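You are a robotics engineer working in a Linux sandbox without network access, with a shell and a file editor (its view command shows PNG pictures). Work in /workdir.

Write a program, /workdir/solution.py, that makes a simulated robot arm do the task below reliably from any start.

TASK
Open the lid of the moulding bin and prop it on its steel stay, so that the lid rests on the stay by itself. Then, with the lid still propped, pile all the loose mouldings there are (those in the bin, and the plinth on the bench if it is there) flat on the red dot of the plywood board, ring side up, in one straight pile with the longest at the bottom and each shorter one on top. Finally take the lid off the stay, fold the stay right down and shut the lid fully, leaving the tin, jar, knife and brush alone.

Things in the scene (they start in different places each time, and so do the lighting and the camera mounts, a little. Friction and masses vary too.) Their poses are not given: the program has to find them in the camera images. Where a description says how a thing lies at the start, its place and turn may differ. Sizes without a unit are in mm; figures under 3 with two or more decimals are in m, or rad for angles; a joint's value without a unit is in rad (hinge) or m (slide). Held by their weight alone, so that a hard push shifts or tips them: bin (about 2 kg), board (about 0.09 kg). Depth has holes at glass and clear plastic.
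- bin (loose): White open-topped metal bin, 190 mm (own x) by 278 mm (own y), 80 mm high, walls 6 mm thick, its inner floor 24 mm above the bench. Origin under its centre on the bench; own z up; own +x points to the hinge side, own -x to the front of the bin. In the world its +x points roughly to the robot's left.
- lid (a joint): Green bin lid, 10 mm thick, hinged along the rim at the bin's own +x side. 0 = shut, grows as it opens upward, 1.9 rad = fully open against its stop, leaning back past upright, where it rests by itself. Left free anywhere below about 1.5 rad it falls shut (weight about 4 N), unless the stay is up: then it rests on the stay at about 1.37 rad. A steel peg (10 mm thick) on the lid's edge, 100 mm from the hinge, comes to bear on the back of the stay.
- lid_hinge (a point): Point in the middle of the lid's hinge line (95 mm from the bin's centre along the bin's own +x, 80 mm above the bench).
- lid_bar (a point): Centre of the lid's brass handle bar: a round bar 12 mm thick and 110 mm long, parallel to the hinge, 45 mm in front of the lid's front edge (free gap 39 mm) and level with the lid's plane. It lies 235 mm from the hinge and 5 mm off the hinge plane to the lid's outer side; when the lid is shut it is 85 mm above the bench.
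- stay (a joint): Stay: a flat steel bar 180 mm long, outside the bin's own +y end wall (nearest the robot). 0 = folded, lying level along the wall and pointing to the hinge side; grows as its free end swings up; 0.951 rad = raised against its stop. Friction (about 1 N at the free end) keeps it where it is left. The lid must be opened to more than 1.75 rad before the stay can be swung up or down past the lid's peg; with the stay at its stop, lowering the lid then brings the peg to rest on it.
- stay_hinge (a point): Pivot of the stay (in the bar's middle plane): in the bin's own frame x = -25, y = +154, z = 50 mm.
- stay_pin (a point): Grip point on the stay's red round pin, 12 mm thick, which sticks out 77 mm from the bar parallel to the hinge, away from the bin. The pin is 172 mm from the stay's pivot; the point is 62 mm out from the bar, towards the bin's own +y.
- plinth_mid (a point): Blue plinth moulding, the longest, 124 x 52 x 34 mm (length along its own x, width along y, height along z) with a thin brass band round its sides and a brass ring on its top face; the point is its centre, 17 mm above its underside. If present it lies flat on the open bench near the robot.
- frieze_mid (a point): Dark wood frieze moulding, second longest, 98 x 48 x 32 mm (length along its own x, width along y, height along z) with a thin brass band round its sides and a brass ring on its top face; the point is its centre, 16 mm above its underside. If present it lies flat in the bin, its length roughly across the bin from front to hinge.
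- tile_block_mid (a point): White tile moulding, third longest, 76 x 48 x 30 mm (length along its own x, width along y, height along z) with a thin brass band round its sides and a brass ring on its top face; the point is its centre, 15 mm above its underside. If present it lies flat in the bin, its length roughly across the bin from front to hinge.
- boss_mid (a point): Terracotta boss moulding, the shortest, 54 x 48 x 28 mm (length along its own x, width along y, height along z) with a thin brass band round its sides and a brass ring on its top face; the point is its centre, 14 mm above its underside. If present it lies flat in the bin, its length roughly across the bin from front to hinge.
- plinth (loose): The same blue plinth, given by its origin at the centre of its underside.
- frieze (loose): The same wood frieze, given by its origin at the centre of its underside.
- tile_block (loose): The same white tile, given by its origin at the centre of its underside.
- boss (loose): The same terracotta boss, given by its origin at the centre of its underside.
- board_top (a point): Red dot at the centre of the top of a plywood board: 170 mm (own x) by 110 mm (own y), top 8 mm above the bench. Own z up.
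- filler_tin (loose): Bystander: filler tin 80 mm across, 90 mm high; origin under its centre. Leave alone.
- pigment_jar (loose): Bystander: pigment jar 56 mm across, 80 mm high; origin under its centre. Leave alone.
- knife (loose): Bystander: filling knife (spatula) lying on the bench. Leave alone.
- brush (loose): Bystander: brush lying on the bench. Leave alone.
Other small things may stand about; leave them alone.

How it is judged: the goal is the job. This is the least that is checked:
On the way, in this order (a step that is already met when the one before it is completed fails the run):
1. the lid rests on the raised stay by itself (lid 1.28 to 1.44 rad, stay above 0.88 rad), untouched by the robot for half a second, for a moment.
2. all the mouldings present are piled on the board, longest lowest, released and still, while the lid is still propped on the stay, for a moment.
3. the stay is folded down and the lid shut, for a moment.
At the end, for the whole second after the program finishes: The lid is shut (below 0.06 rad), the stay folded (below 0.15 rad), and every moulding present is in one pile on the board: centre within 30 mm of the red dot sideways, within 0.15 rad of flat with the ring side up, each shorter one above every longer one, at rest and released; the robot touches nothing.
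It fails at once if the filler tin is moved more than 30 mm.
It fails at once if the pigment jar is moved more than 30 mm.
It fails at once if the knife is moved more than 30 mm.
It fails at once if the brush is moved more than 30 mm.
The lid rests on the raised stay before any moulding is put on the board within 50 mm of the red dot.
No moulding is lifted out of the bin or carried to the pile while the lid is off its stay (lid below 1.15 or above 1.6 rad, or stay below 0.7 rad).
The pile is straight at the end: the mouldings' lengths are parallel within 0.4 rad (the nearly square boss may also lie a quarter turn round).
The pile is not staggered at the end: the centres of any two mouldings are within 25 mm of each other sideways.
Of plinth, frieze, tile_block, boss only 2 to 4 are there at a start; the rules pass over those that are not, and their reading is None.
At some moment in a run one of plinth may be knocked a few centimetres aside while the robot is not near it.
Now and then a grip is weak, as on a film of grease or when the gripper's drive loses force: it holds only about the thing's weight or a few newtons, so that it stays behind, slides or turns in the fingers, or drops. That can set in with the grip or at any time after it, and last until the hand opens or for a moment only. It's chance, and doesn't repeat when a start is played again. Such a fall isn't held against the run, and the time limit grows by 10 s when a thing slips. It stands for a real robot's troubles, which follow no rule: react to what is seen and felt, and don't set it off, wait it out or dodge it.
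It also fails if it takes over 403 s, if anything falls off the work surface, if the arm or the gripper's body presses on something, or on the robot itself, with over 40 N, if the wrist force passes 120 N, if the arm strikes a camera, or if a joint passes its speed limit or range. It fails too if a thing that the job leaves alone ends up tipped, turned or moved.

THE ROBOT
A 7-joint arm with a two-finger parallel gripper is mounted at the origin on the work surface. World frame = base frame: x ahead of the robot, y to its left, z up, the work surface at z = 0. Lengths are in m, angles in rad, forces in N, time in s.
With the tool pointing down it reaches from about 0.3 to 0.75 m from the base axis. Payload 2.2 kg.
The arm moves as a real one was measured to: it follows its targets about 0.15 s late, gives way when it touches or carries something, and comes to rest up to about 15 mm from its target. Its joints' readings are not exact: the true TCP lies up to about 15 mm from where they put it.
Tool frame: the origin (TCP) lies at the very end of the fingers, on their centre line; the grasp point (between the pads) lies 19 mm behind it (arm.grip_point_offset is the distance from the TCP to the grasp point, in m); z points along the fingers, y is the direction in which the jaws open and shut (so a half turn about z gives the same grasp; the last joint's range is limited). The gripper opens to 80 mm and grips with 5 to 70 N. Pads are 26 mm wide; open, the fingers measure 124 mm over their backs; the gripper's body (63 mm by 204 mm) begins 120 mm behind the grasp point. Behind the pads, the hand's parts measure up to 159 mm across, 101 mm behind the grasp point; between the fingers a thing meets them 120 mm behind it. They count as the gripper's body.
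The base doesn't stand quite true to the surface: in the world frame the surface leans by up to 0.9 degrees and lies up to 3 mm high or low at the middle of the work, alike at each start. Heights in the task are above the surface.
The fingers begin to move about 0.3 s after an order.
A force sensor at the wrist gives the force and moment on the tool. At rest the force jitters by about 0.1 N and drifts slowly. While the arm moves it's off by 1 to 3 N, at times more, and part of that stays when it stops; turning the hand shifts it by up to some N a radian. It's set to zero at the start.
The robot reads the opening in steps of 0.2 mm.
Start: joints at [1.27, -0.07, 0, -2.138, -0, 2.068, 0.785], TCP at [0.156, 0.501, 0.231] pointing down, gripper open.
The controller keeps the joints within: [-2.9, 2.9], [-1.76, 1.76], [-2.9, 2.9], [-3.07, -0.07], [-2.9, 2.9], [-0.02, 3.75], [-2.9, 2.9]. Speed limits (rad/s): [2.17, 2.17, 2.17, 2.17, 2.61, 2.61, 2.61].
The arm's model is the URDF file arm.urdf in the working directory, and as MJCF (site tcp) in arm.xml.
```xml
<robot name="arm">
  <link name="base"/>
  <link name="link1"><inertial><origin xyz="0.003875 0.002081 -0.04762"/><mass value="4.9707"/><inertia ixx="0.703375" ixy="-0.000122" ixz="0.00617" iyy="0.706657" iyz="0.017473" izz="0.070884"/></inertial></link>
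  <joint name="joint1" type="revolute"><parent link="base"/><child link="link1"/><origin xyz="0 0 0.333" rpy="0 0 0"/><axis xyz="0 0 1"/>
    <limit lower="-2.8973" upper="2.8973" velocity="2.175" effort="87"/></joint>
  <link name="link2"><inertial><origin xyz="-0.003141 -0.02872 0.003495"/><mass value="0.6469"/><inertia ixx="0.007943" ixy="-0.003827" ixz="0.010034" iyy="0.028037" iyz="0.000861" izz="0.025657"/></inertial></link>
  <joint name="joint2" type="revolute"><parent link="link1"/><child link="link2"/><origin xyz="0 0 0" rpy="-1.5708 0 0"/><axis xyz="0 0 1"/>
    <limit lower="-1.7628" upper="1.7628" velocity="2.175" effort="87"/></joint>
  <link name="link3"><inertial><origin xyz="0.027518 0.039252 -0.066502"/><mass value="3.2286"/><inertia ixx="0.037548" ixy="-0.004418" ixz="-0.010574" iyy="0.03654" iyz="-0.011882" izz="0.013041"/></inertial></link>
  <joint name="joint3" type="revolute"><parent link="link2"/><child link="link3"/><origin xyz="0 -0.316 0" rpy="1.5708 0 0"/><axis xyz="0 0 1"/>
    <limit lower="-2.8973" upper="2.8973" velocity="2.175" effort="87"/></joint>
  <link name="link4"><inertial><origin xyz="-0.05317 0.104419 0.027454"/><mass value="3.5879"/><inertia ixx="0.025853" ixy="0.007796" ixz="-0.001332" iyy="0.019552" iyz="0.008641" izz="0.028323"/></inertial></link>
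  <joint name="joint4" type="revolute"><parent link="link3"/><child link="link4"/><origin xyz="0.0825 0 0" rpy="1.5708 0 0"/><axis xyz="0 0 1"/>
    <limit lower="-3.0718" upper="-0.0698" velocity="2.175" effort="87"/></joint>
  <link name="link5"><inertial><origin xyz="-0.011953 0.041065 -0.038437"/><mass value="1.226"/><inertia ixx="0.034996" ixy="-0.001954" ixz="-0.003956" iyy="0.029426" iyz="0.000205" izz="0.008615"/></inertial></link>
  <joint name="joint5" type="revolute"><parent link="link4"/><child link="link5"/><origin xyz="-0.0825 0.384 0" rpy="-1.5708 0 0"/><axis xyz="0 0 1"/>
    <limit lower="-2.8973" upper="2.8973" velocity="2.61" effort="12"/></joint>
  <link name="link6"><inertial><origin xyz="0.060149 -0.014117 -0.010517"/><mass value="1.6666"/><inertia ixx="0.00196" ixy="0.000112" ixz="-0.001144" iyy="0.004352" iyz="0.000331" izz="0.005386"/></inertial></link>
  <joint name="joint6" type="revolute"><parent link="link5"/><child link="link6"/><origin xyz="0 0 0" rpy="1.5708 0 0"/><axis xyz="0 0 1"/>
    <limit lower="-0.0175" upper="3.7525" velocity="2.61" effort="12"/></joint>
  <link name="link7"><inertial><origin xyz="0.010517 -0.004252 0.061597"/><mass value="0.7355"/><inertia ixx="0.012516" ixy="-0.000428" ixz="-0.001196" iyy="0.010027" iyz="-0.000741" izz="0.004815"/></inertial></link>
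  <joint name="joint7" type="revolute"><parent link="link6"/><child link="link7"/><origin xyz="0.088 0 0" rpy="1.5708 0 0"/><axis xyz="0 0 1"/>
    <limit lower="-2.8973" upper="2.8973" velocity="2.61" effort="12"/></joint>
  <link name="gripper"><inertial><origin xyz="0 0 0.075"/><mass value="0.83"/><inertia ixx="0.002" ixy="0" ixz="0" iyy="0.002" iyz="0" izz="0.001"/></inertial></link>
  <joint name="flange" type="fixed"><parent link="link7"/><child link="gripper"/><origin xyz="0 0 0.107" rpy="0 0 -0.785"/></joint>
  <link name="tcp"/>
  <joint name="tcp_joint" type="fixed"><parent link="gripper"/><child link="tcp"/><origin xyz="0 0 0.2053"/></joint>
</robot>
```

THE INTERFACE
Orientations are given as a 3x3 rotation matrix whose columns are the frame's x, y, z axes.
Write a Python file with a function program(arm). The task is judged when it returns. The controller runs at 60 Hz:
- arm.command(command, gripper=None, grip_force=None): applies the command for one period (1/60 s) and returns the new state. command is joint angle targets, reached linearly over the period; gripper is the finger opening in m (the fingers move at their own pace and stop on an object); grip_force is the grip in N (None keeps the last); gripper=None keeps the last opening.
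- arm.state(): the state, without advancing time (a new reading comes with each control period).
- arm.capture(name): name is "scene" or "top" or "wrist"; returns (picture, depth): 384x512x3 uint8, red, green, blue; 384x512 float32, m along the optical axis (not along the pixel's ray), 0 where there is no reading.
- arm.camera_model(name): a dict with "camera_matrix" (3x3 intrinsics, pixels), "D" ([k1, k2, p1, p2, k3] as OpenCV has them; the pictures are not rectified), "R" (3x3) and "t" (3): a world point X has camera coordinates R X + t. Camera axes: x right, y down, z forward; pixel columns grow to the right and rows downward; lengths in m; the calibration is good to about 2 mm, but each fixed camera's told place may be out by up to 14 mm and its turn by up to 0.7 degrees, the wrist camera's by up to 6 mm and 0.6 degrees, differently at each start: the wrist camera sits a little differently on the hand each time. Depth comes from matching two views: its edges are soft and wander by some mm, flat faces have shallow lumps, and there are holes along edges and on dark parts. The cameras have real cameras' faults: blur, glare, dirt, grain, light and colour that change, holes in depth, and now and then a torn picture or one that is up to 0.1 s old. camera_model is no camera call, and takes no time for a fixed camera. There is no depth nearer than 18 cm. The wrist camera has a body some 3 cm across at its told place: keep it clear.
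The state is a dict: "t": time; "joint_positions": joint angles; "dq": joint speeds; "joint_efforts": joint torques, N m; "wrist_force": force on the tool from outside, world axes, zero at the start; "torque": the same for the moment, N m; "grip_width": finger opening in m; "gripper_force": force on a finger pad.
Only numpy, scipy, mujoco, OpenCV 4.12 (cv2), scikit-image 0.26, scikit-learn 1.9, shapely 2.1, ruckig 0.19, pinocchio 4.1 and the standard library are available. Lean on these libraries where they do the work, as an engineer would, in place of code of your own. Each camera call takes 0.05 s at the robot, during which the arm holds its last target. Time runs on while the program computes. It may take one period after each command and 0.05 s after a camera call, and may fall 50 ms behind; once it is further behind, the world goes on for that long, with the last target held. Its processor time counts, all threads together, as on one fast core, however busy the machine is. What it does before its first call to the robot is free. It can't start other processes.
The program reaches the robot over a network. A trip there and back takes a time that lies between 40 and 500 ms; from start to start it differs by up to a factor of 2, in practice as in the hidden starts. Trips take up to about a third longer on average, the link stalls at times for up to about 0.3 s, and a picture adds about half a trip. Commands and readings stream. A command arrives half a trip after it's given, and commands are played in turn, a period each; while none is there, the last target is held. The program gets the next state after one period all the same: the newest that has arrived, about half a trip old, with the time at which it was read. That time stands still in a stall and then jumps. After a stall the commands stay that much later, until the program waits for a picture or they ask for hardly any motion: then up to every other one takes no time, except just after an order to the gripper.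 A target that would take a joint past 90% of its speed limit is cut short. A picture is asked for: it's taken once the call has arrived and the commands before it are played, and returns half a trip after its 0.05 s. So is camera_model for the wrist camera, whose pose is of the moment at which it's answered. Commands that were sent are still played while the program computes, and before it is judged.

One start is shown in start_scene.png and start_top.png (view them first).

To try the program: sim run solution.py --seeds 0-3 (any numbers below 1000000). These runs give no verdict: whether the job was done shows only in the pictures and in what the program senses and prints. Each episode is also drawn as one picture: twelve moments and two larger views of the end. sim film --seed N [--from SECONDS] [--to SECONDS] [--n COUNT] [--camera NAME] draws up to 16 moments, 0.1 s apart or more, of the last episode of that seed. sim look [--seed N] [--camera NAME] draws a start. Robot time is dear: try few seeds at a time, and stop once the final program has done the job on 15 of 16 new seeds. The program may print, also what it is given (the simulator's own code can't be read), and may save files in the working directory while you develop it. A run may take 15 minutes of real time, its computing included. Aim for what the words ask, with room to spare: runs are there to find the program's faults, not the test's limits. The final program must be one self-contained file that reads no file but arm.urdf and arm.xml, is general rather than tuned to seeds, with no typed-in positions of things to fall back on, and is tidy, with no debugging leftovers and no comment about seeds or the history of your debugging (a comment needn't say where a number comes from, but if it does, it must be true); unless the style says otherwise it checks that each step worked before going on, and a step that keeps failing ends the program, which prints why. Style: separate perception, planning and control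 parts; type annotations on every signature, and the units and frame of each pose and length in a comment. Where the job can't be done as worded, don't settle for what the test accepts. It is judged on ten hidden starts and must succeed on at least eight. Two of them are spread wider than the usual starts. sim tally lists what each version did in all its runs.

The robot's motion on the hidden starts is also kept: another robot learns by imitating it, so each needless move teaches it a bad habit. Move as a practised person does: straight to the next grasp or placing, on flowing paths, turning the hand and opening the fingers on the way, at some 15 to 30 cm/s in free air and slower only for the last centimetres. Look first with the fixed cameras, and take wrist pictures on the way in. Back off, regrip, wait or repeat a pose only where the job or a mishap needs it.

View /workdir/start_scene.png

View /workdir/start_top.png

```bash
cd /workdir; ls -la; cat arm.xml; sim --help; sim run --help; sim look --help; sim film --help; nproc; free -g
```

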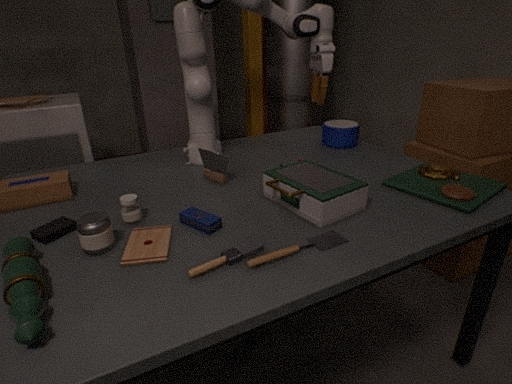

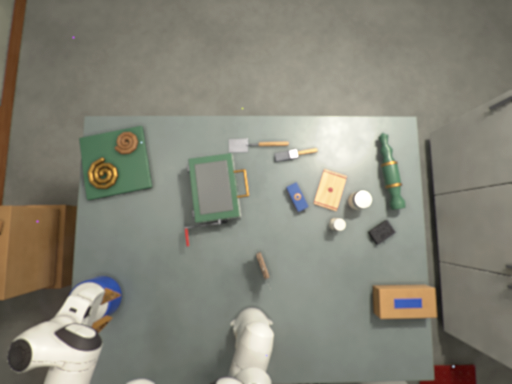

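```text
total 584
drwxr-xr-x  3 agent agent   4096 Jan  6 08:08 .
drwxr-xr-x 23 root  root    4096 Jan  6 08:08 ..
-rw-r--r--  1 agent agent   3568 Jan  1  1970 arm.urdf
-rw-r--r--  1 agent agent   2539 Jan  1  1970 arm.xml
drwxr-xr-x  2 agent agent   4096 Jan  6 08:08 pics
-rw-r--r--  1 agent agent 369842 Jan  1  1970 start_scene.png
-rw-r--r--  1 agent agent 203075 Jan  1  1970 start_top.png
<mujoco model="arm">
  <compiler angle="radian" eulerseq="XYZ"/>
  <worldbody>
    <body name="link1" pos="0 0 0.333" euler="0 0 0">
      <joint name="joint1" axis="0 0 1" range="-2.8973 2.8973" armature="0.178"/>
      <inertial pos="0.003875 0.002081 -0.04762" mass="4.9707" fullinertia="0.703375 0.706657 0.070884 -0.000122 0.00617 0.017473"/>
      <body name="link2" pos="0 0 0" euler="-1.5708 0 0">
        <joint name="joint2" axis="0 0 1" range="-1.7628 1.7628" armature="0.224"/>
        <inertial pos="-0.003141 -0.02872 0.003495" mass="0.6469" fullinertia="0.007943 0.028037 0.025657 -0.003827 0.010034 0.000861"/>
        <body name="link3" pos="0 -0.316 0" euler="1.5708 0 0">
          <joint name="joint3" axis="0 0 1" range="-2.8973 2.8973" armature="0.163"/>
          <inertial pos="0.027518 0.039252 -0.066502" mass="3.2286" fullinertia="0.037548 0.03654 0.013041 -0.004418 -0.010574 -0.011882"/>
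          <body name="link4" pos="0.0825 0 0" euler="1.5708 0 0">
            <joint name="joint4" axis="0 0 1" range="-3.0718 -0.0698" armature="0.0147"/>
            <inertial pos="-0.05317 0.104419 0.027454" mass="3.5879" fullinertia="0.025853 0.019552 0.028323 0.007796 -0.001332 0.008641"/>
            <body name="link5" pos="-0.0825 0.384 0" euler="-1.5708 0 0">
              <joint name="joint5" axis="0 0 1" range="-2.8973 2.8973" armature="0.0793"/>
              <inertial pos="-0.011953 0.041065 -0.038437" mass="1.226" fullinertia="0.034996 0.029426 0.008615 -0.001954 -0.003956 0.000205"/>
              <body name="link6" pos="0 0 0" euler="1.5708 0 0">
                <joint name="joint6" axis="0 0 1" range="-0.0175 3.7525" armature="0.0414"/>
                <inertial pos="0.060149 -0.014117 -0.010517" mass="1.6666" fullinertia="0.00196 0.004352 0.005386 0.000112 -0.001144 0.000331"/>
                <body name="link7" pos="0.088 0 0" euler="1.5708 0 0">
                  <joint name="joint7" axis="0 0 1" range="-2.8973 2.8973" armature="0.0268"/>
                  <inertial pos="0.010517 -0.004252 0.061597" mass="0.7355" fullinertia="0.012516 0.010027 0.004815 -0.000428 -0.001196 -0.000741"/>
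                  <body name="gripper" pos="0 0 0.107" euler="0 0 -0.785">
                    <inertial pos="0 0 0.075" mass="0.83" diaginertia="0.002 0.002 0.001"/>
                    <site name="tcp" pos="0 0 0.2053"/>
                  </body>
                </body>
              </body>
            </body>
          </body>
        </body>
      </body>
    </body>
  </worldbody>
</mujoco>usage: sim [-h] {run,look,film,tally} ...

positional arguments:
  {run,look,film,tally}

options:
  -h, --help            show this help message and exit
usage: sim run [-h] [--seeds SEEDS] [--film] program

positional arguments:
  program

options:
  -h, --help     show this help message and exit
  --seeds SEEDS
  --film
usage: sim look [-h] [--seed SEED] [--camera CAMERA]

options:
  -h, --help       show this help message and exit
  --seed SEED
  --camera CAMERA
usage: sim film [-h] [--seed SEED] [--from START] [--to STOP] [--n N]
                [--camera CAMERA]

options:
  -h, --help       show this help message and exit
  --seed SEED
  --from START
  --to STOP
  --n N
  --camera CAMERA
4
               total        used        free      shared  buff/cache   available
Mem:               7           0           6           0           0           7
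Swap:              0           0           0
```

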